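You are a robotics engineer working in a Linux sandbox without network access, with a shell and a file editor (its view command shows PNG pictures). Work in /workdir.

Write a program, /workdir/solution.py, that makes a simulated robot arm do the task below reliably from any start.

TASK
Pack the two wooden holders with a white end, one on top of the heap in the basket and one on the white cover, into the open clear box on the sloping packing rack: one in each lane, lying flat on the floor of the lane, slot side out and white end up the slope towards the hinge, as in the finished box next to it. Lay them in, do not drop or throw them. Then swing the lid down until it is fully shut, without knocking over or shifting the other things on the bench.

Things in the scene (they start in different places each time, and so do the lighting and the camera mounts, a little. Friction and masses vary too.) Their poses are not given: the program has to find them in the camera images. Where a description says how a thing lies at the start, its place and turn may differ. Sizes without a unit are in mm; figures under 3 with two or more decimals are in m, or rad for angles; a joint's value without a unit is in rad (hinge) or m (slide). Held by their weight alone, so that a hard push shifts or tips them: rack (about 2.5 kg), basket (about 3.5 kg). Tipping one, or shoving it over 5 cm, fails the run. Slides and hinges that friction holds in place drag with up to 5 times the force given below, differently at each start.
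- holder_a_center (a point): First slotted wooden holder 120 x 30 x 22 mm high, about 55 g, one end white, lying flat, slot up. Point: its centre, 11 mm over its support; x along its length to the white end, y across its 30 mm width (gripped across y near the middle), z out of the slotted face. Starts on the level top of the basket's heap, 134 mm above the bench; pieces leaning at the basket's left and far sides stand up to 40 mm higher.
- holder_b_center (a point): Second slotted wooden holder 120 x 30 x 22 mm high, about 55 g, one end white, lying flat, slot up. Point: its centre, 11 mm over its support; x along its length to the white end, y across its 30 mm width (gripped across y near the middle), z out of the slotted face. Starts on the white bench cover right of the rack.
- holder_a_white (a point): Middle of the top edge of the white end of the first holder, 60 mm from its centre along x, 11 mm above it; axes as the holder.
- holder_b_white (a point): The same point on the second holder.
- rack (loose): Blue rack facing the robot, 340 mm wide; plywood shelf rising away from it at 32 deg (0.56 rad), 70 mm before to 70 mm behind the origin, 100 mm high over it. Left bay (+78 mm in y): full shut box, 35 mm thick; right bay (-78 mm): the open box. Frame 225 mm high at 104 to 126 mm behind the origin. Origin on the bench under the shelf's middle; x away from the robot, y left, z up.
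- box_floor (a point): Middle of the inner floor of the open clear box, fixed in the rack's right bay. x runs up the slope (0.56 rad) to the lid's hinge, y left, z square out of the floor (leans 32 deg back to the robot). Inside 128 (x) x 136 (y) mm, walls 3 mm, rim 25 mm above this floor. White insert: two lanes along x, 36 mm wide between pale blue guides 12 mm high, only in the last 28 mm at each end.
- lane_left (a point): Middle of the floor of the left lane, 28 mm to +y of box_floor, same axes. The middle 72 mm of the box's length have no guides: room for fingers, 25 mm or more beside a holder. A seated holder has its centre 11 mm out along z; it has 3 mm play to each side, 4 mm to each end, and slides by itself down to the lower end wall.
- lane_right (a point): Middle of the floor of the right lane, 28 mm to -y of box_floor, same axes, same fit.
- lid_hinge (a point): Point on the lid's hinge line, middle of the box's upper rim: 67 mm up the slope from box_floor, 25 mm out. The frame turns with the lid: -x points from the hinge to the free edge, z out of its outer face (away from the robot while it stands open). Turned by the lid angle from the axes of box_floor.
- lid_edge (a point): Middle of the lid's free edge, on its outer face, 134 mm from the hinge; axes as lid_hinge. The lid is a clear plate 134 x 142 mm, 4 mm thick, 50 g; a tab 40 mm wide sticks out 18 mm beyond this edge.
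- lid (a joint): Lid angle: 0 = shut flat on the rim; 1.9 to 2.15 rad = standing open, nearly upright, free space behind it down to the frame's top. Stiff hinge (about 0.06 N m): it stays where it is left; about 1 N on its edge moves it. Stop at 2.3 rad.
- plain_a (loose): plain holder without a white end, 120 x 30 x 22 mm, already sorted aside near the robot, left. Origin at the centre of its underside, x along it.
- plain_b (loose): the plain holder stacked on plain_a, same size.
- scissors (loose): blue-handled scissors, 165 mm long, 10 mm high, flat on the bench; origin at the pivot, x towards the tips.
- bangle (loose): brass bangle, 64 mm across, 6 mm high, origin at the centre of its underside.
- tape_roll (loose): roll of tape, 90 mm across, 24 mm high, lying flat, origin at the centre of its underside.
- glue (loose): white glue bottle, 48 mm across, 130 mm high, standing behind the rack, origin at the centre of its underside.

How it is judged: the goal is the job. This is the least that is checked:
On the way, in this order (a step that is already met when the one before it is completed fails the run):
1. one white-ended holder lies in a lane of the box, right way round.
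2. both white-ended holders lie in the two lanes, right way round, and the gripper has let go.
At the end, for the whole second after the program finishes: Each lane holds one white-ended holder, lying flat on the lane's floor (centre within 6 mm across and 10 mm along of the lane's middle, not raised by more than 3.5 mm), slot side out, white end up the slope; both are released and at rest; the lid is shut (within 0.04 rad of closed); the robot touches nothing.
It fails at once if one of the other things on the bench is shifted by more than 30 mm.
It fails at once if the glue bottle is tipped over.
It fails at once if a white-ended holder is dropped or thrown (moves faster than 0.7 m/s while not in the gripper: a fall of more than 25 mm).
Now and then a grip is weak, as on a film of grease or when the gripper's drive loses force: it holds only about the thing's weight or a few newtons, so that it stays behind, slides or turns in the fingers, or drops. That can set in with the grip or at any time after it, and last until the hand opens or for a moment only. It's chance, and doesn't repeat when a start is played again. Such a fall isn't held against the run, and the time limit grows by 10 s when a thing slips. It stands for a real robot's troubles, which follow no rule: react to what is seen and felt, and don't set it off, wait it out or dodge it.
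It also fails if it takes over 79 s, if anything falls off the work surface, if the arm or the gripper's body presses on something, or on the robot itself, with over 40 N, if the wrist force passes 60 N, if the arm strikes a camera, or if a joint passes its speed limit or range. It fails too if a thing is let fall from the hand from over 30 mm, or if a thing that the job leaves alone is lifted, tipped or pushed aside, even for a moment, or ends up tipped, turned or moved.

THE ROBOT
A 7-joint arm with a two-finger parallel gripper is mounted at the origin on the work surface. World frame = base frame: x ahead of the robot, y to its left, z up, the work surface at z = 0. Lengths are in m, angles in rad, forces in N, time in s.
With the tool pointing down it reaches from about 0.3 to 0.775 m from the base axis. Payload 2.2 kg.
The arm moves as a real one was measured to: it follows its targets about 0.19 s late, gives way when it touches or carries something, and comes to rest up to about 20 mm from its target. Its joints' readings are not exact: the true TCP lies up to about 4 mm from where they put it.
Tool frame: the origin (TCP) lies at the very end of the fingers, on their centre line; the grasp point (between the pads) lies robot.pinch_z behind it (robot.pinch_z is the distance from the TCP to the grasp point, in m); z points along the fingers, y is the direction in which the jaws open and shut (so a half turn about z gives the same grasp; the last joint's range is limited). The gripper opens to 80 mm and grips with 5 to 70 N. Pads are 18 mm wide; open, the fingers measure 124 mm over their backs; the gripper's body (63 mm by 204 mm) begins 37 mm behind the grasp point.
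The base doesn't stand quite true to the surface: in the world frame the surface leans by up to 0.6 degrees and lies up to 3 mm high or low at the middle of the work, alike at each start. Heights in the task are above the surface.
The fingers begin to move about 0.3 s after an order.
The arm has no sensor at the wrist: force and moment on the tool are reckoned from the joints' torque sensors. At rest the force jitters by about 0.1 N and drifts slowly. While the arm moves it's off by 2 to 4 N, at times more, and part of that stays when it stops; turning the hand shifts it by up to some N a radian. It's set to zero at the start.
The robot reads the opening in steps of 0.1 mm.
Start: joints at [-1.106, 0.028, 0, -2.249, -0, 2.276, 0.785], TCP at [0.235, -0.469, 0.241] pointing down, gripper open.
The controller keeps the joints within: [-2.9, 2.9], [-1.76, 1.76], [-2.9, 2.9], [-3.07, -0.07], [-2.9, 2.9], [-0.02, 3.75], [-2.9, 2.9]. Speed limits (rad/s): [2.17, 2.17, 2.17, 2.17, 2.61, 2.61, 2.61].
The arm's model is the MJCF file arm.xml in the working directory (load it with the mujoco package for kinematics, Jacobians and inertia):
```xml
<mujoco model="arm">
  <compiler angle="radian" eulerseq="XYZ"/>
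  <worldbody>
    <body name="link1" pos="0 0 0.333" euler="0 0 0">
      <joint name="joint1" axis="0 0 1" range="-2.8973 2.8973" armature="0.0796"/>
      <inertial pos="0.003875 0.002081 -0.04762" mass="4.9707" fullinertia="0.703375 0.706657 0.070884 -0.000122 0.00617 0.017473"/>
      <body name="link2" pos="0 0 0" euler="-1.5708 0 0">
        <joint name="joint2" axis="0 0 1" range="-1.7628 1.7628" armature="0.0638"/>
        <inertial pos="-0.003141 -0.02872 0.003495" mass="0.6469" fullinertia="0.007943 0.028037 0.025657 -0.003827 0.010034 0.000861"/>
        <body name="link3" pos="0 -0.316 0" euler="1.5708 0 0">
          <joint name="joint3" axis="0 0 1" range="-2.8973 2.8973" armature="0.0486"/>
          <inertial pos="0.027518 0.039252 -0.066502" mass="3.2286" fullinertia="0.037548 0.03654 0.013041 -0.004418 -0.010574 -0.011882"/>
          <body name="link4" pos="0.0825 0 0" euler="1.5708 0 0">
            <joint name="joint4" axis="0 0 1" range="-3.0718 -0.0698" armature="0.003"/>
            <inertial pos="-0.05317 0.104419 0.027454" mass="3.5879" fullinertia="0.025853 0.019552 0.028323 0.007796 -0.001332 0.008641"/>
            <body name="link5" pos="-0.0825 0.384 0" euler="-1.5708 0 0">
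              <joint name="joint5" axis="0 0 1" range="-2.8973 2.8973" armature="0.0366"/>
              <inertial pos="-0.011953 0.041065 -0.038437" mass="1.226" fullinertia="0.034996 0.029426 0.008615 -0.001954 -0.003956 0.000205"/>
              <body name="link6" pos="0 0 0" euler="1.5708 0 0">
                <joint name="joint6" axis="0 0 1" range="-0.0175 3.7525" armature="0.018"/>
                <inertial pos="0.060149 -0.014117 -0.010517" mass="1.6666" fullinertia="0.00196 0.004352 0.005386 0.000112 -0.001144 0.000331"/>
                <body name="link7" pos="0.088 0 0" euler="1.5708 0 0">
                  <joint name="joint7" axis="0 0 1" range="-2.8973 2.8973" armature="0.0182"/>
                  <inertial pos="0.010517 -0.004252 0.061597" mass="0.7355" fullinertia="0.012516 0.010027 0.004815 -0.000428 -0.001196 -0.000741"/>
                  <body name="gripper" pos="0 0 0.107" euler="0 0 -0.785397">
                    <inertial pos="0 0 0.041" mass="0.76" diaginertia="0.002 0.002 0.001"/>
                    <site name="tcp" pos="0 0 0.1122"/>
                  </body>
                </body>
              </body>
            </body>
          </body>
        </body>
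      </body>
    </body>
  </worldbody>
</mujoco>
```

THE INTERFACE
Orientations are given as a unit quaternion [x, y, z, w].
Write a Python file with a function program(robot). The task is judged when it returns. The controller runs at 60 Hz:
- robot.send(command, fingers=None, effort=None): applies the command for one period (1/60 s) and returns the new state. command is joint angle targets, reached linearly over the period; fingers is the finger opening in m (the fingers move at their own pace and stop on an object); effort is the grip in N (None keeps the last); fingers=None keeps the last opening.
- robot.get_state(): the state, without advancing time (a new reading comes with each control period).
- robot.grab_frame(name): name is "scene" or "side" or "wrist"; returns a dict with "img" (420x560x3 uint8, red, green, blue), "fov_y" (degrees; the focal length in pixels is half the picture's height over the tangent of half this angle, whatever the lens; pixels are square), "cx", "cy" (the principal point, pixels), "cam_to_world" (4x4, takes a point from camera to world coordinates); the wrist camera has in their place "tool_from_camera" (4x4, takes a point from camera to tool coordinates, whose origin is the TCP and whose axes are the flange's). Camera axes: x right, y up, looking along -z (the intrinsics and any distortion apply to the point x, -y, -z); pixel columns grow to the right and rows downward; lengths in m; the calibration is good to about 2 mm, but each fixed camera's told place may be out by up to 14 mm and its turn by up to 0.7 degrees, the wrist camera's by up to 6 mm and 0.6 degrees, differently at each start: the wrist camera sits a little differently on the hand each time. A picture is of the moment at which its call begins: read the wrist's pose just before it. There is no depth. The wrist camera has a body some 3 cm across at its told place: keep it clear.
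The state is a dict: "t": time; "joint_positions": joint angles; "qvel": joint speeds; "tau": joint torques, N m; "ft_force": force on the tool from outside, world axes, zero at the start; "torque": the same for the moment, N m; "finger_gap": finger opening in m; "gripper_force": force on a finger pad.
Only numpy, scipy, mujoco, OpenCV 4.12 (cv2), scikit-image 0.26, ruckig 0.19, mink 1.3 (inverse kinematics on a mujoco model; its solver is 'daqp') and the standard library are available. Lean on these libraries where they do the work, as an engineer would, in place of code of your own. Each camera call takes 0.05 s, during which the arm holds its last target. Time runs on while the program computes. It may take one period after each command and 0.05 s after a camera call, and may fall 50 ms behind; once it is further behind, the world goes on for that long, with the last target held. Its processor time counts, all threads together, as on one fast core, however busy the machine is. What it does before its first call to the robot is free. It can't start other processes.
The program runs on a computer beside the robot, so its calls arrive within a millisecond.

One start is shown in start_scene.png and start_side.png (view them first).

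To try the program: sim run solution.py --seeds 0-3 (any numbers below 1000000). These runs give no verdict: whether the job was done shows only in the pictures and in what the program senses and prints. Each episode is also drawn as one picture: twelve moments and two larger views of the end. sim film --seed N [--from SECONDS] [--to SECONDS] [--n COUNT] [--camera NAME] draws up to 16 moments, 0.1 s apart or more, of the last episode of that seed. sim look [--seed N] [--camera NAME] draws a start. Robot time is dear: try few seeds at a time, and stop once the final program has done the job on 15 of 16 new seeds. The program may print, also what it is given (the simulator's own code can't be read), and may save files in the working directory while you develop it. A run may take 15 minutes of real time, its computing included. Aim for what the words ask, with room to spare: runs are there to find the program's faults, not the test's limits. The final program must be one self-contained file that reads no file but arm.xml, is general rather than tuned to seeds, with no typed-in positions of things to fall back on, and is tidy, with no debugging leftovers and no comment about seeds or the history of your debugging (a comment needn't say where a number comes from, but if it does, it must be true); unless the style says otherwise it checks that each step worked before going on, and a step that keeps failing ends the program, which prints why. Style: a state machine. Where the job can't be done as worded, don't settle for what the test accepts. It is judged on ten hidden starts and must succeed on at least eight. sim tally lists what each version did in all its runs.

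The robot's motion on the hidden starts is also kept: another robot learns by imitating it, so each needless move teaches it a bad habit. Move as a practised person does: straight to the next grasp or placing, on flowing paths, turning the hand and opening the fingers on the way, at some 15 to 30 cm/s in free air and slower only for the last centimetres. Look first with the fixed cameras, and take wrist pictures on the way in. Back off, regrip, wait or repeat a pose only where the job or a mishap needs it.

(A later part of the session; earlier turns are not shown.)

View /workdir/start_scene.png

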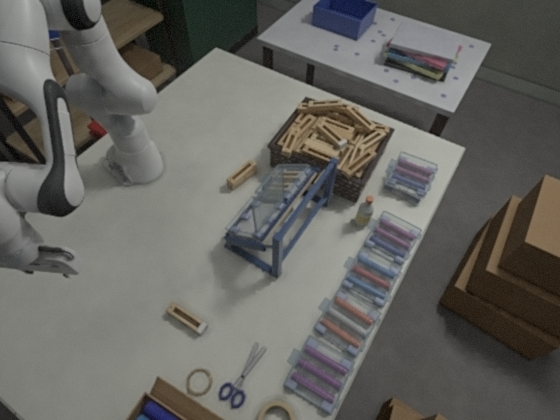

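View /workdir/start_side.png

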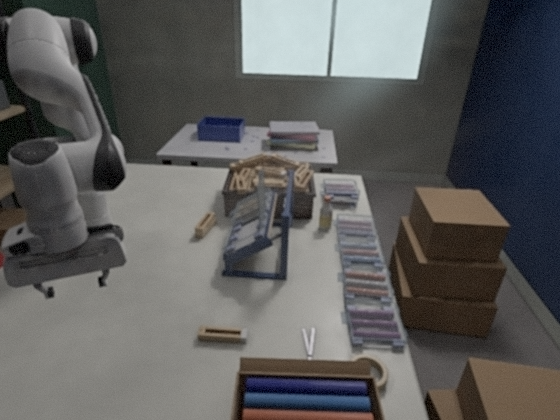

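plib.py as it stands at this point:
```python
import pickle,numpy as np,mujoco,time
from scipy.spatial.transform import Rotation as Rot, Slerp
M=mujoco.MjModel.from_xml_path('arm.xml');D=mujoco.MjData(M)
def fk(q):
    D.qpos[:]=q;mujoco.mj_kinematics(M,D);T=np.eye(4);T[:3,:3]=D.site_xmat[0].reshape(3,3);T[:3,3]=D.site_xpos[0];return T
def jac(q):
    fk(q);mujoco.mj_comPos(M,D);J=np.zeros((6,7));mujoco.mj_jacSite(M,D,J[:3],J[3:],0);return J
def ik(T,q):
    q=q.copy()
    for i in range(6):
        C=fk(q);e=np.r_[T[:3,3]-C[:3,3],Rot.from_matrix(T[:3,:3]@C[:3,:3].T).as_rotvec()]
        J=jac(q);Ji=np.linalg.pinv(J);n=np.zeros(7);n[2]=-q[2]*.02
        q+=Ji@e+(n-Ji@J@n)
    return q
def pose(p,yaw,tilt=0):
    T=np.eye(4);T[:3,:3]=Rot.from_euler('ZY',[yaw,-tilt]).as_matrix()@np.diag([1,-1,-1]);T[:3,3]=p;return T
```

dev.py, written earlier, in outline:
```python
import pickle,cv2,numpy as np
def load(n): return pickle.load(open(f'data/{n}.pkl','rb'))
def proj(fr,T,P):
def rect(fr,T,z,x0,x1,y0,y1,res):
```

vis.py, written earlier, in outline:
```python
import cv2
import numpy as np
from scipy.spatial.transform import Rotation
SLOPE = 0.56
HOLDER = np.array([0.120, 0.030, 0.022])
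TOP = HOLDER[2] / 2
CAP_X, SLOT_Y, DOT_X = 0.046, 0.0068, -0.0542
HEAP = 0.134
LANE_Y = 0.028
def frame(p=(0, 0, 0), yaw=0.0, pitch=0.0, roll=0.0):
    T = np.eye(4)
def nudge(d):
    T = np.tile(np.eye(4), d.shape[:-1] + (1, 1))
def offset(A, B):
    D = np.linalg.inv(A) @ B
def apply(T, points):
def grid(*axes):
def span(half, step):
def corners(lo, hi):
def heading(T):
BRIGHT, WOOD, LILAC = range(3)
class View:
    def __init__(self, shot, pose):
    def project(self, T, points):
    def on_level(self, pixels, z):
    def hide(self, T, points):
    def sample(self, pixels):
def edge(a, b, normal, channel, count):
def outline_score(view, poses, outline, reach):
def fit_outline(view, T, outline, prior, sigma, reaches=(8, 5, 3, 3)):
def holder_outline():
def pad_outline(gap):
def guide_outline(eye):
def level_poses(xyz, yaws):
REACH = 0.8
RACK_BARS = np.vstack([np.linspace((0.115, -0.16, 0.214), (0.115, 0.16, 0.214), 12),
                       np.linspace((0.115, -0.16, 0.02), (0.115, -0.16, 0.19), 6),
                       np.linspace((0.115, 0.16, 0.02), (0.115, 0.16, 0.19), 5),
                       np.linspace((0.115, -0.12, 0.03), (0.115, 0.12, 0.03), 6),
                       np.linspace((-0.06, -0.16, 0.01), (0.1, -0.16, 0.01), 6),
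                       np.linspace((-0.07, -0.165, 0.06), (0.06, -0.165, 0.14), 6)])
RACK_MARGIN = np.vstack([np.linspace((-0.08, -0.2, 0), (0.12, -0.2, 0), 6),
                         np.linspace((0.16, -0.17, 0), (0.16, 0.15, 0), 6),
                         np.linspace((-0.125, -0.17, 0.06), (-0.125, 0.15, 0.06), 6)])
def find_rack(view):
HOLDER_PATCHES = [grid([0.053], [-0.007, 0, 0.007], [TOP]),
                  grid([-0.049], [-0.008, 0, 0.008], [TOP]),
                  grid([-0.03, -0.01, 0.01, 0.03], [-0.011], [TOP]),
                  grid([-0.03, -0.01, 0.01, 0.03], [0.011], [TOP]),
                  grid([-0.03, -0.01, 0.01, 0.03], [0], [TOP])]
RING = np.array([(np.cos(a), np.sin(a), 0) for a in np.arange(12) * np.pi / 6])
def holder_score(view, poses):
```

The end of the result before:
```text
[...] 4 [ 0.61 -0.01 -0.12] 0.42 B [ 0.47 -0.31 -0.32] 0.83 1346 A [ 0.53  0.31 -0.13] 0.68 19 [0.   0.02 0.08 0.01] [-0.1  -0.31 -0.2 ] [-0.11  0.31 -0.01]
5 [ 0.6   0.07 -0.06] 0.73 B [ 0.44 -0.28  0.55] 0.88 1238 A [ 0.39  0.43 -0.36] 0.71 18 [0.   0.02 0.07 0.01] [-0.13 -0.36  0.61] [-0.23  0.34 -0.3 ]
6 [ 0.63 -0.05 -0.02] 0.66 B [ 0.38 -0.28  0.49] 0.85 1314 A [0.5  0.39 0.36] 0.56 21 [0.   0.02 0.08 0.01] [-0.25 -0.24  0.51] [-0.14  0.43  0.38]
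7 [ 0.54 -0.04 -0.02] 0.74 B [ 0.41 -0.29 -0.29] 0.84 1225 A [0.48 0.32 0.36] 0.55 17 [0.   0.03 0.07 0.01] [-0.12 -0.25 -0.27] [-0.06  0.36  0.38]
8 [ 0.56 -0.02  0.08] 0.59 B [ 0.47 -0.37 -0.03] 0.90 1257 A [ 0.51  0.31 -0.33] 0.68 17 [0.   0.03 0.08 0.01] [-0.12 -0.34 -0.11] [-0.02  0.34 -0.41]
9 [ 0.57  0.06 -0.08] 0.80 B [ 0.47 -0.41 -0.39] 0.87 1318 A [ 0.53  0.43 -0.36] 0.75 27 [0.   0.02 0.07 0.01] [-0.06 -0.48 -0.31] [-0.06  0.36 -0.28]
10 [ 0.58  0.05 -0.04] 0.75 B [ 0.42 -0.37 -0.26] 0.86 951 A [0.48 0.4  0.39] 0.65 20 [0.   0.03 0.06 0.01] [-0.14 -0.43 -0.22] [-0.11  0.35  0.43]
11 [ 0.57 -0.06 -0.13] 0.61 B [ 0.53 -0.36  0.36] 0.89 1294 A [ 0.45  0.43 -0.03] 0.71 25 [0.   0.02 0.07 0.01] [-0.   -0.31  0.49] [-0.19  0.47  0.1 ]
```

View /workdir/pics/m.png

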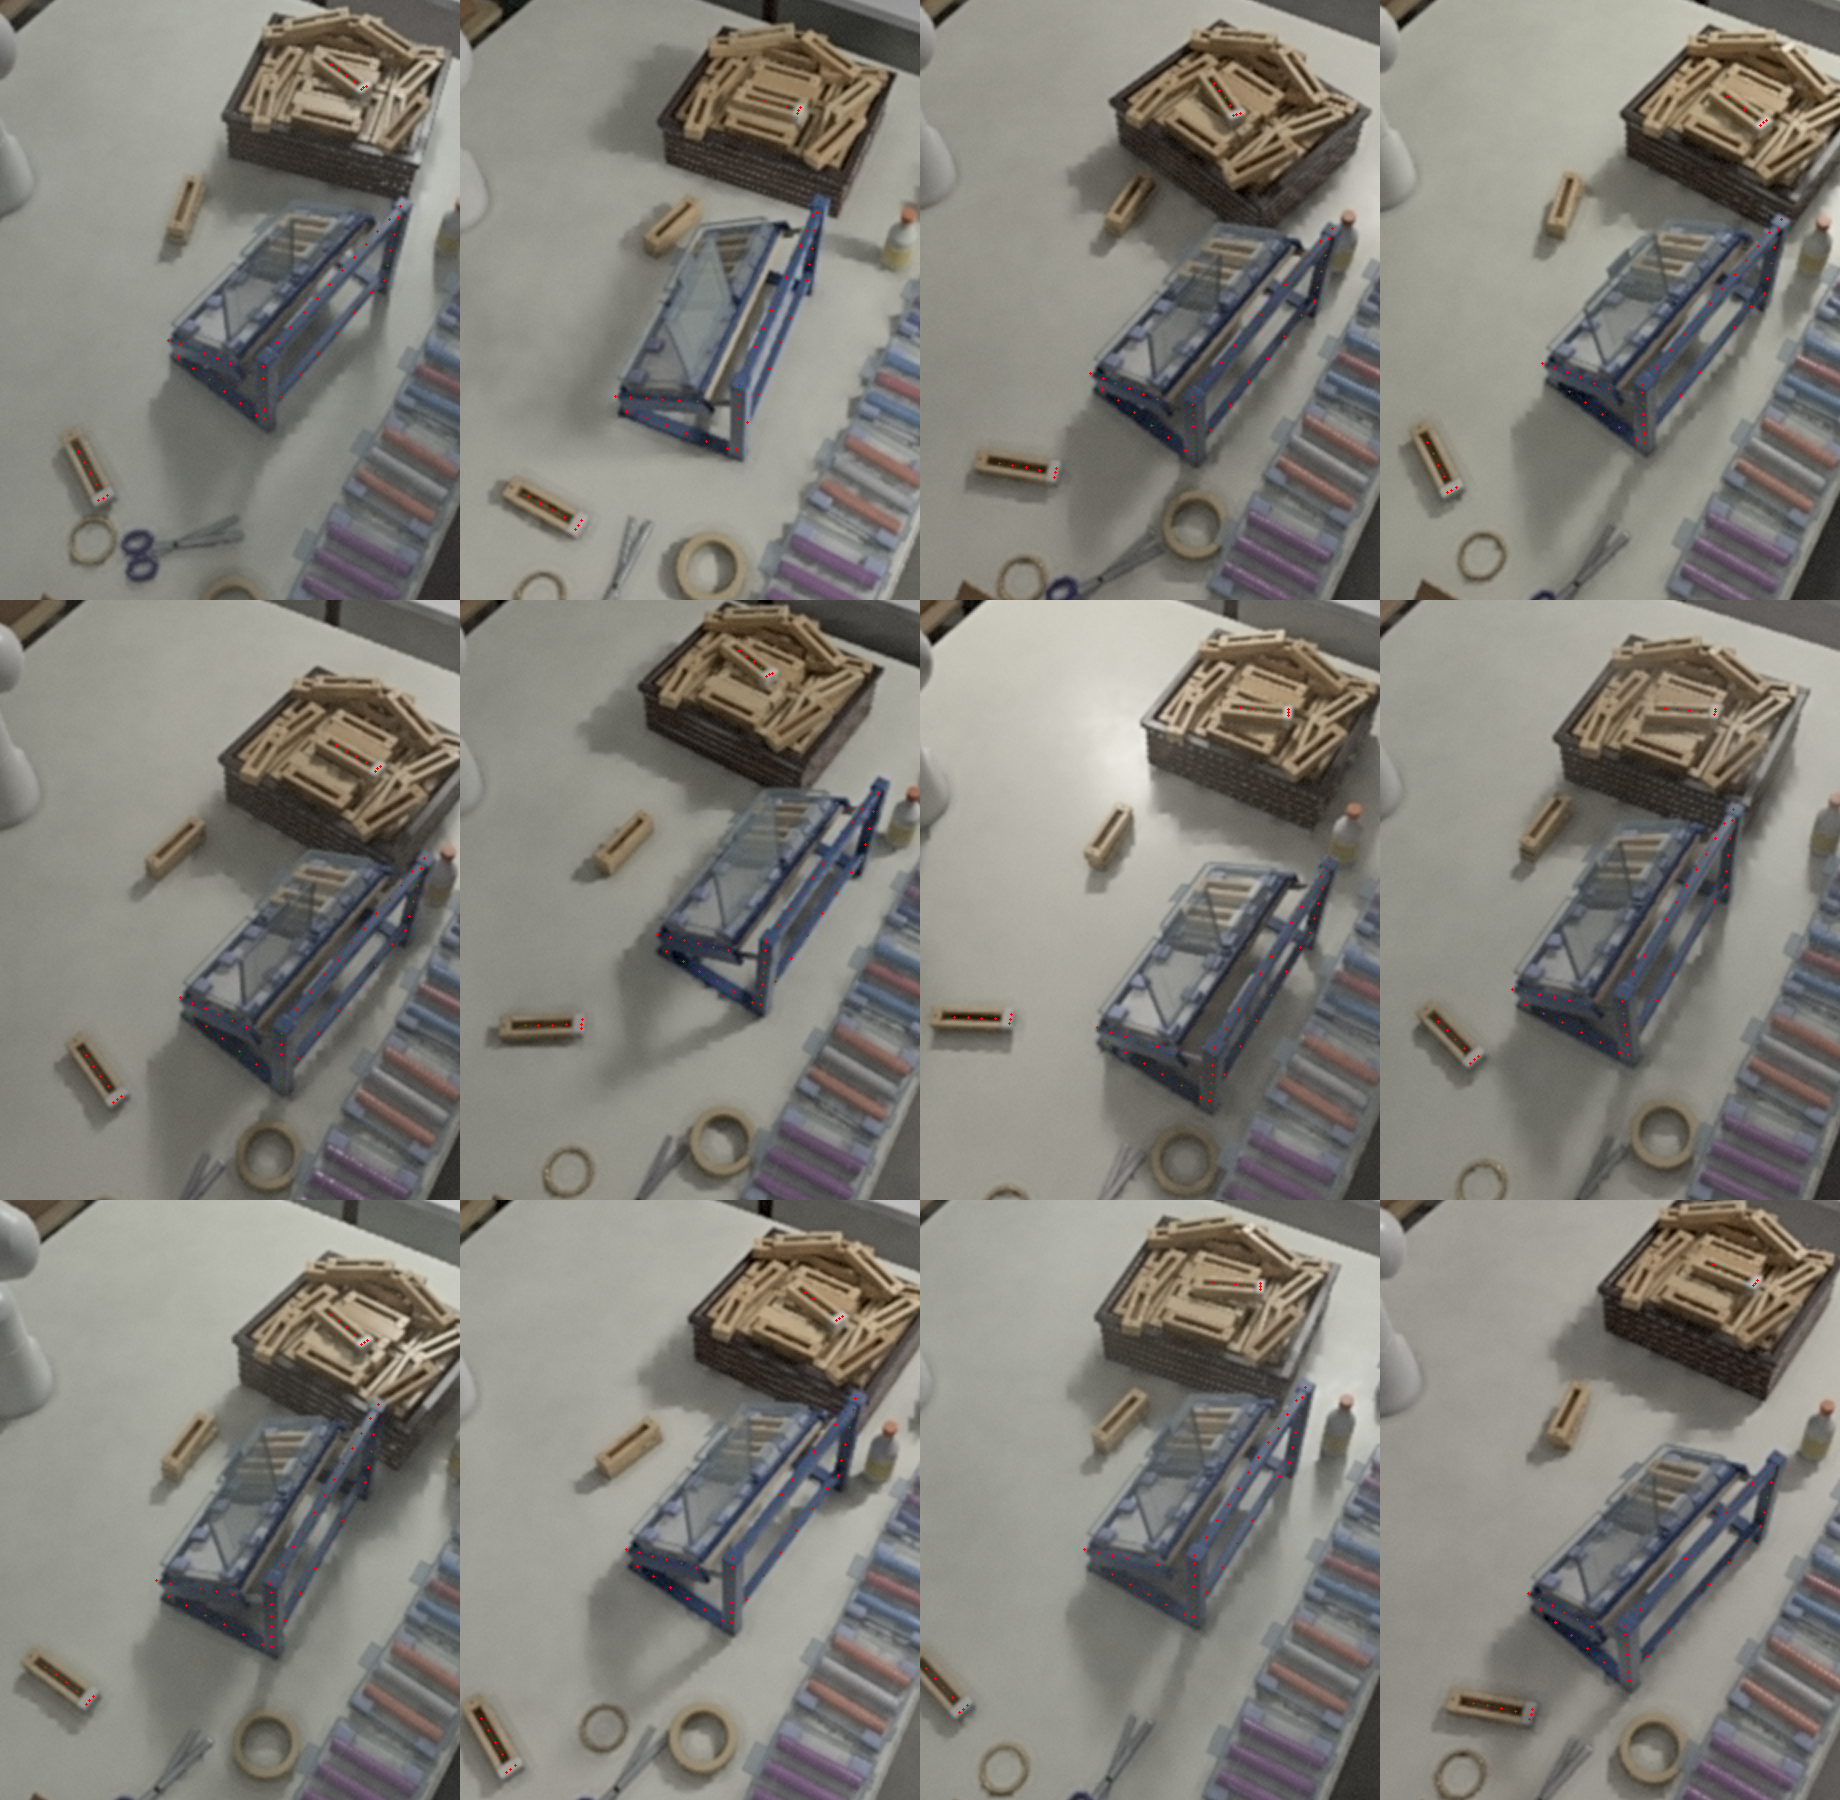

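```bash
cd /workdir; cat > post.py <<'E'
from plib import *
from scipy.optimize import least_squares
np.set_printoptions(precision=2,suppress=True,linewidth=170)
def err(q,T):
    C=fk(q);return np.r_[T[:3,3]-C[:3,3],.3*Rot.from_matrix(T[:3,:3]@C[:3,:3].T).as_rotvec()]
def solve(T,q0,qn,w): return least_squares(lambda q:np.r_[err(q,T)*1e3,w*(q-qn)],q0).x
for b,y in(((.56,-.13),.14),((.54,-.16),.2),((.54,-.16),0),((.62,-.15),-.02),((.58,.02),-.2),((.56,-.04),-.15),((.52,-.1),.1)):
    R=Rot.from_euler('ZY',[y,-.56]).as_matrix();p=np.array([*b,.106])
    az=np.arctan2(b[1],b[0]);qn=np.array([az,.2,0,-2.4,0,2.9,.785+az-y])
    print(b,y)
    for w in([1,.1,1,.1,1,.1,1],[1,.1,1,.1,.5,.1,.5],[.5,.1,.5,.1,1,.1,1]):
        q=solve(pose(p+R@[-.006,0,.006],y,.56),qn,qn,np.array(w));Q=[q]
        for h in(.03,.06,.09): Q.append(solve(pose(p+R@[-.006,0,h],y,.56),Q[-1],Q[-1],np.ones(7)))
        J=jac(q);J[3:]*=.3
        print('  ',q,Q[-1]-q,np.linalg.svd(J)[1][-1].round(3))
E
python post.py
```

```text
(0.56, -0.13) 0.14
   [-0.94  0.47  0.59 -2.46 -0.25  3.34  0.44] [-0.7  -0.15  0.63 -0.15 -0.09 -0.14  0.05] 0.065
   [-0.9   0.47  0.49 -2.43 -0.58  3.34  0.75] [-0.75 -0.11  0.69 -0.15 -0.07 -0.16  0.01] 0.049
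   [-0.95  0.47  0.63 -2.47 -0.13  3.34  0.34] [-0.68 -0.16  0.62 -0.16 -0.08 -0.14  0.05] 0.069
(0.54, -0.16) 0.2
   [-1.19  0.51  0.77 -2.49 -0.23  3.29  0.25] [-0.65 -0.11  0.58 -0.14 -0.06 -0.16  0.03] 0.075
   [-1.19  0.51  0.71 -2.47 -0.48  3.29  0.47] [-0.66 -0.08  0.6  -0.14 -0.05 -0.17 -0.  ] 0.063
   [-1.2   0.51  0.78 -2.49 -0.15  3.29  0.18] [-0.64 -0.12  0.58 -0.14 -0.05 -0.15  0.03] 0.078
(0.54, -0.16) 0
   [-0.86  0.41  0.46 -2.51 -0.29  3.4   0.6 ] [-0.83 -0.16  0.75 -0.15 -0.21 -0.15  0.14] 0.056
   [-0.73  0.41  0.25 -2.46 -0.7   3.41  0.99] [-0.96 -0.13  0.89 -0.15 -0.17 -0.19  0.06] 0.038
   [-0.9   0.42  0.53 -2.51 -0.14  3.39  0.46] [-0.8  -0.18  0.72 -0.16 -0.19 -0.14  0.14] 0.062
(0.62, -0.15) -0.02
   [-0.62  0.52  0.34 -2.27 -0.09  3.29  0.53] [-0.36 -0.24  0.34 -0.18  0.02 -0.09 -0.02] 0.067
   [-0.62  0.52  0.33 -2.27 -0.17  3.29  0.61] [-0.38 -0.23  0.36 -0.18  0.01 -0.09 -0.02] 0.065
   [-0.62  0.52  0.35 -2.27 -0.06  3.29  0.51] [-0.36 -0.24  0.34 -0.18  0.02 -0.09 -0.02] 0.067
(0.58, 0.02) -0.2
   [ 0.5   0.43 -0.38 -2.46  0.22  3.39  0.95] [ 0.72 -0.21 -0.66 -0.16  0.16 -0.13 -0.11] 0.058
   [ 0.42  0.42 -0.24 -2.43  0.52  3.39  0.67] [ 0.79 -0.19 -0.74 -0.16  0.15 -0.15 -0.07] 0.046
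   [ 0.52  0.43 -0.42 -2.46  0.11  3.39  1.05] [ 0.7  -0.21 -0.64 -0.16  0.15 -0.13 -0.11] 0.061
(0.56, -0.04) -0.15
   [ 0.08  0.36 -0.11 -2.53  0.11  3.45  0.81] [ 0.48 -0.29 -0.39 -0.15  0.39 -0.14 -0.32] 0.055
   [ 0.03  0.36 -0.04 -2.53  0.2   3.45  0.72] [ 0.47 -0.29 -0.38 -0.14  0.38 -0.14 -0.3 ] 0.053
   [ 0.11  0.37 -0.15 -2.53  0.05  3.45  0.86] [ 0.49 -0.29 -0.39 -0.15  0.4  -0.14 -0.33] 0.055
(0.52, -0.1) 0.1
   [-0.75  0.36  0.4  -2.6  -0.41  3.46  0.7 ] [-1.1  -0.12  0.97 -0.11 -0.46 -0.19  0.33] 0.049
   [-0.5   0.35  0.08 -2.55 -0.78  3.49  1.07] [-0.21 -0.21  0.09  0.1  -1.07 -0.03  1.01] 0.036
   [-0.86  0.37  0.56 -2.62 -0.18  3.45  0.48] [-1.04 -0.15  0.91 -0.13 -0.39 -0.17  0.29] 0.058
```

```bash
cd /workdir; cat > fake.py <<'E'
"""Offline stand-in for the arm's dynamics (no scene)."""
import mujoco,numpy as np,collections
class Fake:
    pinch_z=.0088
    def __init__(s,q0,p=None):
        s.m=m=mujoco.MjModel.from_xml_path('arm.xml');s.d=d=mujoco.MjData(m);m.opt.timestep=1/600;m.opt.gravity[:]=0
        s.p=p=P0 if p is None else p
        m.dof_frictionloss[:]=p[:7];m.opt.noslip_iterations=3;m.dof_solimp[:,:2]=.99
        d.qpos[:]=q0;s.c=np.array(q0,float);s.hist=collections.deque([s.c]*200,200);s.J=np.zeros((6,7));s.t=0;mujoco.mj_forward(m,d)
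        s.Kq=np.array([40,30,50,25,35,25,10.]);s.Dq=np.array([4,6,5,5,3,2,1.]);s.rng=np.random.default_rng(0)
    def get_state(s): return dict(t=s.t,joint_positions=s.d.qpos.copy(),qvel=s.d.qvel+s.rng.normal(0,.001,7),ft_force=np.zeros(3),finger_gap=.08,gripper_force=0)
    def send(s,c,fingers=None,effort=None):
        m,d,p=s.m,s.d,s.p;Kx=np.repeat(p[7:9],3);Dx=np.repeat(p[9:11],3);dl=p[11]*600;i=int(dl);f=dl-i
        for k in range(10):
            s.hist.append(s.c+(c-s.c)*(k+1)/10);cd=s.hist[-1-i]*(1-f)+s.hist[-2-i]*f
            mujoco.mj_jac(m,d,s.J[:3],s.J[3:],d.site_xpos[0]-p[13]*d.site_xmat[0].reshape(3,3)[:,2],m.nbody-1);J=s.J;e=cd-d.qpos
            d.qfrc_applied[:]=p[14]*s.Kq*e-p[15]*s.Dq*d.qvel+J.T@(Kx*(J@e)-Dx*(J@d.qvel))-J[2]*p[12]+d.qfrc_bias
            mujoco.mj_step(m,d)
        s.c=np.array(c);s.t+=1/60;return s.get_state()
    def grab_frame(s,n):
        for i in range(3): s.send(s.c)
P0=np.array([.7,.95,.8,.8,.65,.9,.5,400,15,37,2,.06,3,.11,1,1])
try: P0=np.load('data/fit.npy')
except: pass
if __name__=='__main__':
    from dev import *
    from scipy.optimize import least_squares
    np.set_printoptions(precision=3,suppress=True,linewidth=170)
    log,fr=load('p1');log=[l for l in log if l[1]['t']<15.2]
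    q=np.array([l[1]['joint_positions'] for l in log])
    def res(p):
        r=Fake(fr[0]['s']['joint_positions'],p);o=[]
        for c,s in log:
            while r.t<s['t']-1.5/60: r.send(r.c)
            o.append(r.send(c)['joint_positions'])
        return (np.array(o)-q).ravel()*1e3
    s=least_squares(res,P0,diff_step=.02,x_scale=P0,max_nfev=10);print(s.x,s.fun.reshape(-1,7).std(0));np.save('data/fit.npy',s.x)
E
time OMP_NUM_THREADS=1 python fake.py
```

```text
[  0.559   1.16    0.668   0.715   0.735   0.683   0.488 437.316  16.393  50.928   2.329   0.073   5.263   0.032   0.935   0.987] [2.083 2.009 2.531 3.006 1.639 2.878 1.867]

real	0m55.277s
user	0m55.025s
sys	0m0.153s
```

```bash
cd /workdir; cat > mot.py <<'E'
from vis import *
import mujoco
from collections import deque
from scipy.interpolate import BSpline

TICK = 1 / 60
FLIP = np.diag([1.0, -1, -1, 1])
FAST, BRISK, SLOW, CREEP = 0.28, 0.16, 0.08, 0.035


class Kinematics:
    def __init__(self):
        self.model = mujoco.MjModel.from_xml_path("arm.xml")
        self.data = mujoco.MjData(self.model)
        self.low, self.high = self.model.jnt_range.T + [[0.05], [-0.05]]

    def tool(self, q):
        """Pose and Jacobian of the TCP."""
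        self.data.qpos[:] = q
        mujoco.mj_kinematics(self.model, self.data)
        mujoco.mj_comPos(self.model, self.data)
        T, J = np.eye(4), np.zeros((6, 7))
        T[:3, :3], T[:3, 3] = self.data.site_xmat[0].reshape(3, 3), self.data.site_xpos[0]
        mujoco.mj_jacSite(self.model, self.data, J[:3], J[3:], 0)
        return T, J

    def inertia_times(self, a):
        """Mass matrix, at the joints last given to tool(), times a."""
        out = np.zeros(7)
        mujoco.mj_crb(self.model, self.data)
        mujoco.mj_makeM(self.model, self.data)
        mujoco.mj_mulM(self.model, self.data, out, a)
        return out

    def error(self, q, goal):
        T, J = self.tool(q)
        return np.r_[goal[:3, 3] - T[:3, 3], cv2.Rodrigues(goal[:3, :3] @ T[:3, :3].T)[0].ravel()], J

    def joint_path(self, start, poses, speeds, guess=None):
        """Joint angles for a row of poses, found together so that they change as little as possible.

        Near the box both shoulder and wrist are close to singular, where pose-by-pose solving whips the joints.
        The slower a pose is passed, the more exactly it is met."""
        n = len(poses)
        slack = np.clip(speeds / FAST, 0.2, 1) ** 2
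        slack[-1] = 0.02
        weights = 1 / np.outer(slack, [0.004] * 3 + [0.05] * 3)
        if guess is None:
            q, guess = start, []
            for pose in poses:
                e, J = self.error(q, pose)
                q = q + J.T @ np.linalg.solve(J @ J.T + 0.01 * np.eye(6), e)
                guess.append(q)
        path = np.array(guess)
        steps = np.kron(np.eye(n) - np.eye(n, k=-1), np.eye(7)) / 0.08
        smooth = steps.T @ steps
        posture = np.array([0, 0, 0.3, 0, 1.5, 0, 0]) ** 2
        for _ in range(25):
            H, g = smooth + 2 * np.eye(7 * n), -smooth @ (path - start).ravel()
            for i, (q, pose, w) in enumerate(zip(path, poses, weights)):
                e, J = self.error(q, pose)
                J, at = J * w[:, None], slice(7 * i, 7 * i + 7)
                beyond = q - np.clip(q, self.low + 0.05, self.high - 0.05)
                H[at, at] += J.T @ J + np.diag(posture + 1e4 * (beyond != 0))
                g[at] += J.T @ (w * e) - posture * q - 1e4 * beyond
            step = np.linalg.solve(H, g).reshape(n, 7)
            size = np.abs(step).max()
            path += step * min(1, 0.3 / size)
            if size < 0.01:
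                break
        global ITS; ITS=_
        return np.clip(path, self.low, self.high)


def curve(controls):
    """Tool poses and speeds, evenly spaced in time, on a rounded curve guided by (tool pose, speed) pairs."""
    rows = []
    for T, speed in controls:
        yaw, pitch, roll = Rotation.from_matrix((T @ FLIP)[:3, :3]).as_euler("ZYX")
        middle = np.arctan2(T[1, 3], T[0, 3]) + np.pi / 4
        rows.append([*T[:3, 3], (yaw - middle + np.pi) % (2 * np.pi) - np.pi + middle, pitch, roll, speed])
    degree = min(2, len(rows) - 1)
    knots = np.r_[[0] * degree, np.linspace(0, 1, len(rows) - degree + 1), [1] * degree]
    spline, u = BSpline(knots, rows, degree), np.linspace(0, 1, 200)
    dense = spline(u)
    moves = np.diff(dense, axis=0)
    lengths = np.maximum(np.linalg.norm(moves[:, :3], axis=1), 0.2 * np.linalg.norm(moves[:, 3:6], axis=1))
    times = np.r_[0, np.cumsum(lengths / dense[1:, 6] + 1e-6)]
    count = int(np.clip(times[-1] / 0.12, 2, 30))
    rows = spline(np.interp(np.linspace(0, times[-1], count + 1)[1:], times, u))
    poses = np.tile(np.eye(4), (count, 1, 1))
    poses[:, :3, :3], poses[:, :3, 3] = Rotation.from_euler("ZYX", rows[:, 3:6]).as_matrix(), rows[:, :3]
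    return poses @ FLIP, rows[:, 6], times[-1] / count


class Arm:
    """Follows paths accurately with the soft, lagging arm.

    A lead point runs along the planned joint path; its moving average is the smooth reference.
    The command is that reference plus what the arm needs to keep up with it, plus feedback."""

    JOINT_STIFFNESS = np.array([40, 30, 50, 25, 35, 25, 10.0])
    JOINT_DAMPING = np.array([4, 6, 5, 5, 3, 2, 1.0])
    TOOL_STIFFNESS = np.repeat([430.0, 16.0], 3)
    TOOL_DAMPING = np.repeat([45.0, 2.2], 3)
    FRICTION = np.array([0.6, 1.05, 0.7, 0.75, 0.7, 0.75, 0.49])
    DELAY = 4
    WINDOW = np.hanning(24)[1:-1] / np.hanning(24).sum()
    JOINT_SPEED = 1.3
    KP,KI,KF,V0,KD=1.0,4.0,4.0,0.02,0.0

    def __init__(self, robot, kinematics):
        self.robot, self.kin = robot, kinematics
        self.state = robot.get_state()
        self.lead = np.array(self.state["joint_positions"])
        self.leads = deque([self.lead] * len(self.WINDOW), len(self.WINDOW))
        self.references = deque([self.lead] * (self.DELAY + 2), self.DELAY + 2)
        self.clock = self.state["t"]
        self.bias = np.zeros(7)
        self.fingers = self.effort = None
        self.halt()

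    @property
    def pose(self):
        return self.kin.tool(self.state["joint_positions"])[0]

    @property
    def lead_pose(self):
        return self.kin.tool(self.lead)[0]

    @property
    def time_left(self):
        return sum(self.durations) + max(0, self.settling) * TICK

    def halt(self):
        self.poses, self.speeds, self.path, self.durations = [], [], [], []
        self.settling = len(self.WINDOW) + self.DELAY

    def go(self, controls, speed=None):
        """Set off from the lead point along the curve guided by (tool pose, speed) pairs."""
        poses, speeds, interval = curve([(self.lead_pose, speed or controls[0][1])] + controls)
        self.schedule(poses, speeds, np.full(len(poses), interval), None)

    def steer(self, change):
        """Bend the rest of the path so that its end is moved by the world transform `change`."""
        if not self.path:
            return self.go([(change @ self.lead_pose, SLOW)])
        poses, times = np.array(self.poses), np.cumsum(self.durations)
        end = poses[-1]
        shift = offset(end, change @ end)
        share = np.minimum(times / min(times[-1], max(0.1, np.linalg.norm(shift[:3]) / 0.05)), 1)
        poses = end @ nudge(share[:, None] * shift) @ np.linalg.inv(end) @ poses
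        self.schedule(poses, np.array(self.speeds), self.durations, self.path)

    def schedule(self, poses, speeds, durations, guess):
        path = self.kin.joint_path(self.lead, poses, speeds, guess)
        swing = np.abs(np.diff(np.vstack([self.lead, path]), axis=0)).max(1)
        self.poses, self.speeds, self.path = list(poses), list(speeds), list(path)
        self.durations = list(np.maximum(durations, swing / self.JOINT_SPEED))
        self.settling = len(self.WINDOW) + self.DELAY

    def advance(self):
        """Move the lead point and the reference on by one period."""
        rest = TICK
        while self.path and rest > 0:
            used = min(rest, self.durations[0])
            self.lead = self.lead + (self.path[0] - self.lead) * used / self.durations[0]
            self.durations[0] -= used
            rest -= used
            if self.durations[0] < 1e-6:
                for row in (self.poses, self.speeds, self.path, self.durations):
                    row.pop(0)
        self.settling -= not self.path
        self.leads.append(self.lead)
        self.references.append(self.WINDOW @ np.array(self.leads))
        self.clock += TICK

    def tick(self, held=0):
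        """One control period. `held` is for how many further periods the command will stand."""
        self.state = self.robot.get_state()
        for _ in range(min(round((self.state["t"] - self.clock) / TICK), 4)):
            self.advance()
        self.clock = self.state["t"]
        self.advance()
        q, ref = self.state["joint_positions"], self.references
        v, a = (ref[-1] - ref[-2]) / TICK, (ref[-1] - 2 * ref[-2] + ref[-3]) / TICK ** 2
        error = ref[0] - q
        _, J = self.kin.tool(q)
        stiffness = np.diag(self.JOINT_STIFFNESS) + (J.T * self.TOOL_STIFFNESS) @ J
        damping = np.diag(self.JOINT_DAMPING) + (J.T * self.TOOL_DAMPING) @ J
        self.bias = np.clip(self.bias + self.KI * TICK * error, -0.06, 0.06)
        torque = damping @ (v+self.KD*((ref[1]-ref[0])/TICK-self.state["qvel"])) + self.kin.inertia_times(a) + self.FRICTION * np.tanh((v + self.KF * error) / self.V0)
        command = ref[-1] + v * held * TICK / 2 + np.linalg.solve(stiffness, torque) + self.KP * error + self.bias
        self.state = self.robot.send(np.clip(command, self.kin.low, self.kin.high), self.fingers, self.effort)
E
cat > tune.py <<'E'
from mot import *
import mot,fake,time,sys
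from dev import plot
np.set_printoptions(precision=2,suppress=True,linewidth=170)
kin=Kinematics()
up=lambda T,h,x=0,y=0:T@frame((x,-y,-h))
def run(show=False,p=None,**kw):
    for k,v in kw.items(): setattr(Arm,k,v)
    r=fake.Fake(np.array([-1.106,.034,0,-2.248,0,2.276,.785]),p);a=Arm(r,kin);L=[]
    G=frame((.5,-.36,.006),.3)@FLIP;S=frame((.56,-.13,.11),.14,.56)@FLIP;A=frame((.46,.37,.14),-.3)@FLIP
    routes=[[(up(G,.16),FAST),(up(G,.06),BRISK),(up(G,.02),SLOW),(G,CREEP)],
      [(up(G,.03),BRISK),(up(G,.16),FAST),(up(S,.14,-.02,-.06),FAST),(up(S,.08),BRISK),(up(S,.04),SLOW),(up(S,.015),CREEP),(S,CREEP)],
      [(up(S,.04),BRISK),(up(S,.13),FAST),(frame((.46,.12,.27),0,.25)@FLIP,FAST),(up(A,.13),FAST),(up(A,.06),BRISK),(up(A,.02),SLOW),(A,CREEP)]]
    for R in routes:
        t=time.time();a.go(R);t=time.time()-t
        if show: print('plan',t,mot.ITS,a.time_left,a.path[-1],kin.error(a.path[-1],R[-1][0])[0]*1e3)
        k=0
        while a.time_left>0 or k<20:
            k+=a.time_left<=0
            pic=len(L)%25==0 and a.time_left>.8
            a.tick(3*pic)
            if pic:r.grab_frame(0);continue_=1
            L.append((r.t,*offset(kin.tool(a.references[1])[0],a.pose)*1e3,*a.state['qvel'],a.time_left))
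    L=np.array(L);m=L[:,-1]<.9
    if show: plot([('pos',L[:,0],list(L[:,1:4].T)),('rot',L[:,0],list(L[:,4:7].T)),('v',L[:,0],list(L[:,7:14].T))],H=300)
    return np.sqrt((L[m,1:7]**2).mean(0)),np.abs(L[m,1:7]).max(0)
if __name__=='__main__':
  for kw in [dict(KP=1,KI=4,KF=4,V0=.02,KD=0),dict(KP=.5),dict(KP=1,KD=.3),dict(KP=1.5),dict(KP=1,KI=6),dict(KI=4,KF=8),dict(KF=2),dict(KF=4,V0=.01),dict(V0=.04),dict(V0=.02,DELAY=5),dict(DELAY=3)]:
    print(kw,*run(**kw))
  print(run(True,DELAY=4))
E
OMP_NUM_THREADS=1 python tune.py
```

View /workdir/pics/p.png

```text
{'KP': 1, 'KI': 4, 'KF': 4, 'V0': 0.02, 'KD': 0} [0.44 0.53 0.7  1.43 1.01 1.02] [1.45 1.66 1.54 3.99 1.88 2.47]
{'KP': 0.5} [0.4  0.46 0.66 1.55 1.13 0.78] [1.26 1.23 1.58 2.87 3.07 3.61]
{'KP': 1, 'KD': 0.3} [0.33 0.41 0.36 1.   0.85 1.03] [0.95 1.02 1.   3.13 1.61 2.74]
{'KP': 1.5} [0.63 0.56 0.57 1.33 0.66 1.35] [2.2  1.31 1.42 3.71 2.22 3.94]
{'KP': 1, 'KI': 6} [0.28 0.37 0.4  0.9  0.71 0.67] [0.95 1.24 1.07 1.92 1.43 1.74]
{'KI': 4, 'KF': 8} [0.33 0.33 0.44 1.11 0.9  0.89] [0.94 0.94 1.68 3.14 2.09 2.31]
{'KF': 2} [0.33 0.46 0.36 1.23 1.05 1.18] [0.93 1.08 1.   3.22 1.95 3.51]
{'KF': 4, 'V0': 0.01} [0.35 0.4  0.41 0.76 0.72 0.85] [0.99 1.02 1.02 3.13 1.51 2.37]
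{'V0': 0.04} [0.3  0.41 0.41 1.6  1.13 1.55] [0.86 1.04 1.03 3.08 2.47 3.86]
{'V0': 0.02, 'DELAY': 5} [0.23 0.3  0.39 1.05 1.21 0.4 ] [0.84 0.63 0.85 1.86 3.75 0.91]
{'DELAY': 3} [0.57 0.57 0.8  1.05 1.01 2.03] [1.79 1.45 1.93 5.06 1.91 7.1 ]
plan 0.009675025939941406 3 2.6255553486417504 [-0.75  0.71  0.13 -1.92 -0.17  2.62 -0.03] [-0.  0. -0.  0.  0.  0.]
plan 0.022066116333007812 7 3.379469724128513 [-0.95  0.5   0.8  -2.39  0.68  3.32 -0.38] [ 0.   -0.    0.   -0.01  0.01 -0.  ]
plan 0.017192840576171875 3 3.8529383989847563 [-1.47 -0.7   2.08 -2.02  0.79  2.23  1.26] [-0.   -0.01 -0.01 -0.02  0.03 -0.02]
(array([0.33, 0.41, 0.36, 1.  , 0.85, 1.03]), array([0.95, 1.02, 1.  , 3.13, 1.61, 2.74]))
```

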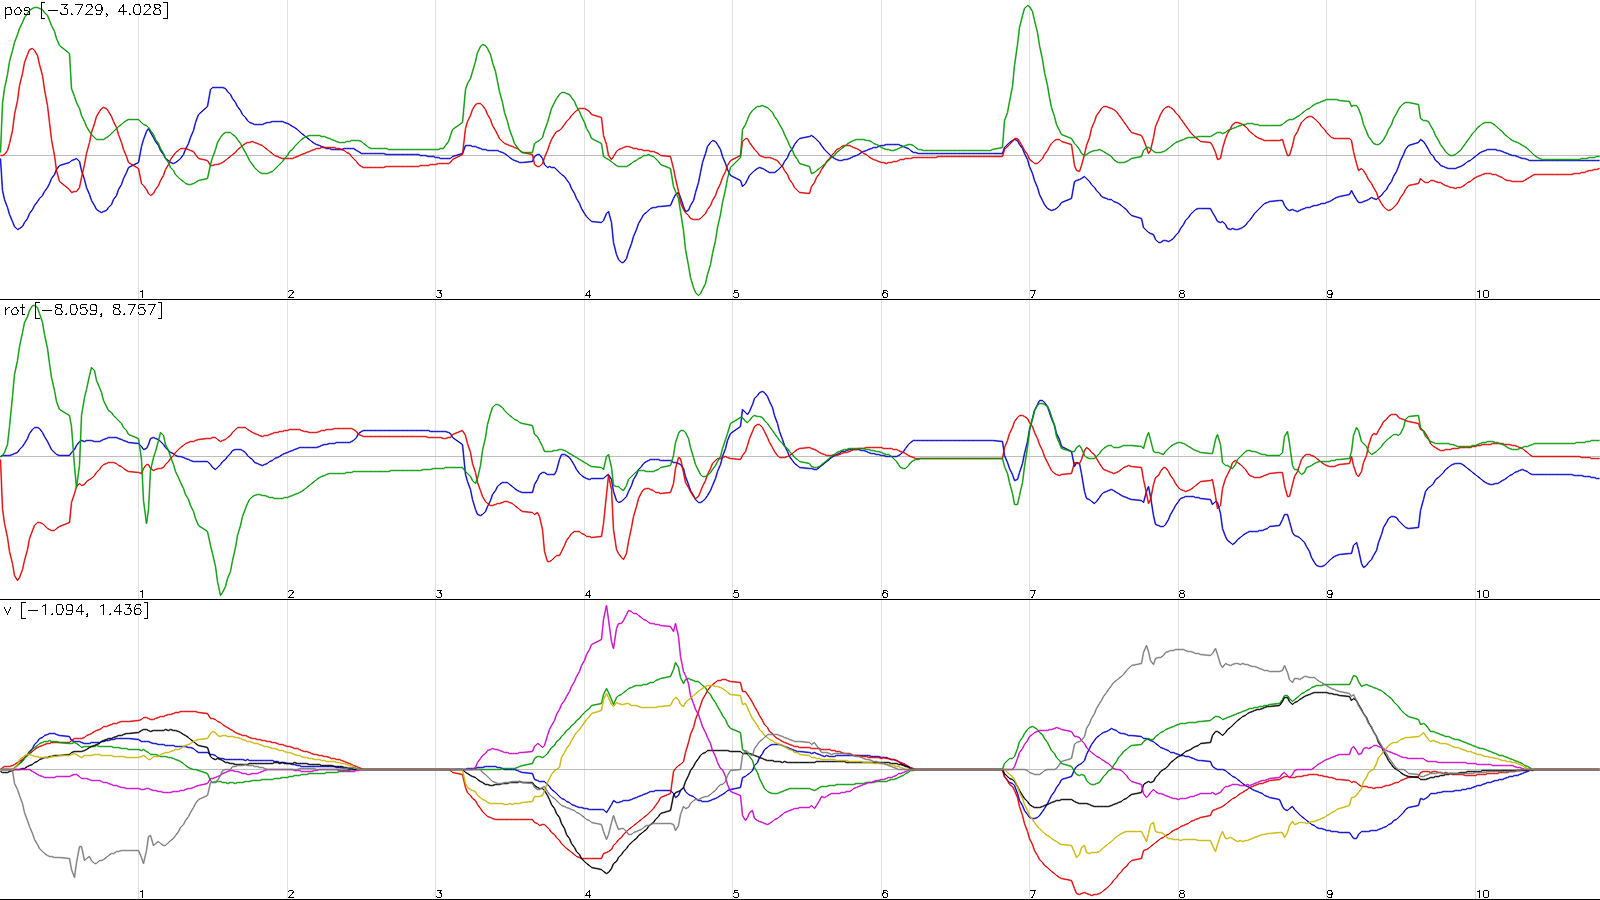

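```bash
cd /workdir; python - <<'E'
s=open('mot.py').read()
a=s.index('        if guess is None:');b=s.index('        path = np.array(guess)')
s=s[:a]+'''        if guess is None:
            near = np.abs(self.error(start, poses[-1])[0][:3]).max() < 0.15
            guess = np.linspace(start, start if near else self.upright(poses[-1]), n + 1)[1:]
'''+s[b:]
s=s.replace('''    def joint_path(''','''    def upright(self, pose):
        """Rough joint angles for a pose, with the elbow up."""
        bearing = np.arctan2(pose[1, 3], pose[0, 3])
        q = np.array([bearing, 0.3, 0, -2.2, 0, 2.6, bearing + np.pi / 4 - hand_yaw(pose)])
        for _ in range(6):
            e, J = self.error(q, pose)
            q = q + J.T @ np.linalg.solve(J @ J.T + 0.01 * np.eye(6), e)
        return q

    def joint_path(''')
s=s.replace('''class Kinematics:''','''def hand_yaw(T):
    """Heading of a tool pose, in the turn that is centred on the last joint's range."""
    middle = np.arctan2(T[1, 3], T[0, 3]) + np.pi / 4
    return (heading(T) - middle + np.pi) % (2 * np.pi) - np.pi + middle


class Kinematics:''')
s=s.replace('''        yaw, pitch, roll = Rot''','''        _, pitch, roll = Rot''').replace('''        middle = np.arctan2(T[1, 3], T[0, 3]) + np.pi / 4
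        rows.append([*T[:3, 3], (yaw - middle + np.pi) % (2 * np.pi) - np.pi + middle, pitch, roll, speed])''','''        rows.append([*T[:3, 3], hand_yaw(T), pitch, roll, speed])''')
s=s.replace("KP,KI,KF,V0,KD=1.0,4.0,4.0,0.02,0.0","KP,KI,KF,V0,KD=0.8,4.0,2.0,0.02,0.25").replace("DELAY = 4","DELAY = 5")
open('mot.py','w').write(s)
E
cat > routes.py <<'E'
from mot import *

GRASP = frame((-0.006, 0, -0.005)) @ FLIP
BOX_IN_RACK = frame((-0.002, -0.078, 0.104), pitch=SLOPE)
HINGE = np.array([0.067, 0, 0.025])


def back(tool, distance, x=0.0, y=0.0):
    """A tool pose drawn back along the fingers, and shifted towards the camera's side and the left."""
    return tool @ frame((x, -y, -distance))


def leave(tool, height):
    return [(back(tool, 0.04), BRISK), (back(tool, height), FAST)]


def gate(rack):
    """Way point between box and basket, in front of the open lid and above the finished box."""
    return [(rack @ frame((-0.10, 0.12, 0.27), pitch=0.25) @ FLIP, FAST)]


def to_holder(grasp):
    return [(back(grasp, 0.15, -0.01), FAST), (back(grasp, 0.06), BRISK), (back(grasp, 0.02), SLOW), (grasp, CREEP)]


def to_lane(seat, side):
    return [(back(seat, 0.14, -0.015, 0.06 * side), FAST), (back(seat, 0.075), BRISK), (back(seat, 0.04), SLOW),
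            (back(seat, 0.015), 0.05), (seat, CREEP)]


def lid_tool(box, angle, into=0.0):
    """Tool pose with the shut fingertips on the lid's outer face, near its free edge, at a lid angle."""
    lean = np.interp(angle, [0, 2.15], [0.3, 0.0])
    along, out = np.array([-np.cos(angle), 0, np.sin(angle)]), np.array([np.sin(angle), 0, np.cos(angle)])
    tip = HINGE + 0.122 * along + (0.004 + 0.009 * abs(np.sin(angle + lean - SLOPE)) - into) * out
    return box @ frame(tip, pitch=lean - SLOPE) @ FLIP


def to_lid(rack, box):
    behind = lid_tool(box, 2.3)
    over = [(rack @ frame((-0.07, -0.078, 0.36), pitch=0.25) @ FLIP, FAST), (back(behind, 0.085, 0.01), FAST),
            (back(behind, 0.0, 0.012), BRISK)]
    sweep = [(lid_tool(box, angle), speed) for angle, speed in
             ((2.1, 0.12), (1.8, 0.12), (1.5, BRISK), (1.2, BRISK), (0.9, BRISK), (0.6, BRISK), (0.3, 0.12), (0.1, 0.05))]
    return over + sweep + [(lid_tool(box, 0, 0.006), 0.025)]
E
cat > chk.py <<'E'
from routes import *
import mot,time
np.set_printoptions(precision=2,suppress=True,linewidth=170)
kin=Kinematics();rng=np.random.default_rng(0);U=rng.uniform
L=np.linspace
BODY=grid(L(-.0315,.0315,4),L(-.102,.102,12),L(-.12,-.046,4));CAM=np.array([[.0643,.0148,-.0931]])
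WR=np.vstack([RING*.045+[0,0,-z] for z in(.12,.15,.18)])
HOLD=apply(np.linalg.inv(GRASP),grid(L(-.06,.06,9),[-.015,.015],[-.011,.011]));FING=grid([-.009,.009],[-.04,0,.04],L(-.04,0,3))
def sd(P,T,lo,hi):
    p=apply(np.linalg.inv(T),P);d=np.maximum(lo-p,p-hi);return (np.linalg.norm(np.maximum(d,0),axis=1)+np.minimum(d.max(1),0)).min()
class R0:
    def __init__(s): s.t=0;s.q=np.array([-1.106,.034,0,-2.248,0,2.276,.785])
    def get_state(s): return dict(t=s.t,joint_positions=s.q)
stats={}
for it in range(40):
    rack=frame((U(.52,.64),U(-.07,.08),0),U(-.2,.2));box=rack@BOX_IN_RACK
    while 1:
        B=frame((U(.37,.54),U(-.42,-.27),.011),U(-.6,.6));b=np.linalg.inv(rack)@B
        if b[1,3]<-.3 or b[0,3]<-.15:break
    A=frame((U(.38,.55),U(max(.3,rack[1,3]+.31),.47),.145),U(-.6,.6))
    lid=box@frame(HINGE,pitch=-1.9)
    obs=dict(lid=(lid,[-.134,-.071,0],[0,.071,.004]),tab=(lid,[-.152,-.02,0],[0,.02,.004]),frame=(rack,[.104,-.17,0],[.126,.17,.225]),
      left=(box,[-.075,.08,-.03],[.075,.25,.032]),box=(box,[-.07,-.092,-.03],[.07,.08,.025]),heap=(frame(A[:3,3]*[1,1,0]),[-.15,-.12,0],[.15,.15,.14]))
    a=Arm(R0(),kin);GB=B@GRASP;GA=A@GRASP;S1=box@frame((0,-.028,.011))@GRASP;S2=box@frame((0,.028,.011))@GRASP
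    for name,R,hold in(('toB',to_holder(GB),0),('B',leave(GB,.17)+to_lane(S1,-1),1),('toA',leave(S1,.12)+gate(rack)+to_holder(GA),0),('A',leave(GA,.12)+gate(rack)+to_lane(S2,.5),1),('lid',leave(S2,.11)+to_lid(rack,box),0)):
        t=time.time();a.go(R);t=time.time()-t;T=a.time_left;Q=[];its=mot.ITS
        while a.time_left>0: a.advance();Q.append(a.references[-1])
        Q=np.array(Q);cl={};X=np.array([kin.tool(q)[0] for q in Q]);dev=0
        for k,x in enumerate(X[::3]):
            inb=(np.linalg.inv(box)@x)[:3,3];inlane=name!='toB' and inb[2]<.04 and np.abs(inb[:2]).max()<.05
            if inlane and name!='lid': dev=max(dev,np.abs(offset(S1 if name in('B','toA') else S2,x)[:2]).max())
            for pn,P,r in(('body',np.vstack([BODY,WR]),0),('cam',CAM,.015),('tip',HOLD if hold else FING,0)):
                for on,(O,lo,hi) in obs.items():
                    if pn=='tip' and (inlane or on=='heap' and np.linalg.norm(x[:2,3]-A[:2,3])<.02): continue
                    if name=='lid' and k*3>len(X)*.5 and(on in('lid','tab') or pn=='tip'): continue
                    cl[pn+'-'+on]=min(cl.get(pn+'-'+on,9),sd(apply(x,P),O,np.array(lo),np.array(hi))-r)
        stats.setdefault(name,[]).append((t,T,its,np.abs(np.diff(Q,axis=0)).max()*60,np.linalg.norm(np.diff(X[:,:3,3],axis=0),axis=1).max()*60,dev*1e3,np.abs(offset(R[-1][0],X[-1])).max()*1e3,Q[-1],np.abs(np.diff(Q,axis=0)).sum(0),cl))
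for n,S in stats.items():
    v=np.array([s[:7] for s in S]);print(n,'cpu,T,its,qd,v,dev,enderr mean',v.mean(0),'max',v.max(0));q=np.array([s[7] for s in S]);print('  q',q.min(0),q.max(0),'travel',np.array([s[8] for s in S]).mean(0))
    print('  ',{k:int(m*1e3) for k in S[0][-1] if (m:=min(s[-1].get(k,9) for s in S))<.03})
E
OMP_NUM_THREADS=1 python chk.py
```

```text
toB cpu,T,its,qd,v,dev,enderr mean [0.01 2.56 2.48 0.75 0.26 0.   0.01] max [0.02 2.8  3.   1.12 0.28 0.   0.02]
  q [-0.94  0.47  0.05 -2.44 -0.18  2.53 -0.39] [-0.62  0.81  0.14 -1.73 -0.08  2.9   0.79] travel [0.35 0.6  0.23 0.26 0.13 0.44 0.66]
   {'body-box': 28}
B cpu,T,its,qd,v,dev,enderr mean [0.02 3.42 7.8  1.01 0.28 0.11 0.01] max [ 0.04  3.9  20.    1.3   0.28  0.19  0.01]
  q [-1.13  0.29 -0.18 -2.7  -0.4   3.18 -0.49] [ 0.21  0.6   0.98 -2.15  0.85  3.56  0.9 ] travel [0.59 1.11 0.68 0.69 0.83 1.06 0.66]
   {'body-left': 20, 'body-box': 26, 'cam-lid': 17, 'cam-tab': 24, 'tip-lid': 9, 'tip-tab': 9, 'tip-box': 9}
toA cpu,T,its,qd,v,dev,enderr mean [0.02 3.93 7.   0.96 0.28 0.63 0.01] max [0.04 4.39 9.   1.3  0.28 0.88 0.03]
  q [ 0.17  0.17  0.03 -2.4  -0.25  2.22  0.98] [ 0.83  0.68  0.5  -1.55 -0.02  2.55  2.3 ] travel [1.01 1.31 0.38 1.01 0.64 1.4  1.41]
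   {'body-left': 20, 'body-box': 27, 'cam-lid': 17, 'cam-tab': 24, 'tip-box': 19}
A cpu,T,its,qd,v,dev,enderr mean [0.02 3.91 6.6  1.07 0.28 0.1  0.01] max [ 0.05  4.37 16.    1.3   0.28  0.19  0.01]
  q [-0.88  0.32 -0.76 -2.64 -0.65  3.25 -0.29] [ 0.69  0.55  0.81 -2.23  0.66  3.56  1.71] travel [0.86 1.29 0.58 1.04 0.62 1.32 1.01]
   {'body-left': 19, 'body-box': 26, 'cam-lid': 17, 'cam-tab': 17, 'tip-lid': 9, 'tip-tab': 9, 'tip-box': 9}
lid cpu,T,its,qd,v,dev,enderr mean [0.02 4.99 7.45 1.3  0.26 0.   0.01] max [ 0.04  5.03 13.    1.3   0.28  0.    0.01]
  q [-0.65  0.15 -0.3  -2.75 -0.27  2.94  0.15] [ 0.23  0.44  0.37 -2.24  0.28  3.19  1.16] travel [0.41 1.86 0.34 2.15 0.55 2.5  0.53]
   {'body-tab': 17, 'body-left': 20, 'body-box': 27, 'cam-lid': 17, 'cam-tab': 17, 'tip-lid': 2, 'tip-tab': 2, 'tip-left': 17, 'tip-box': 20}
```

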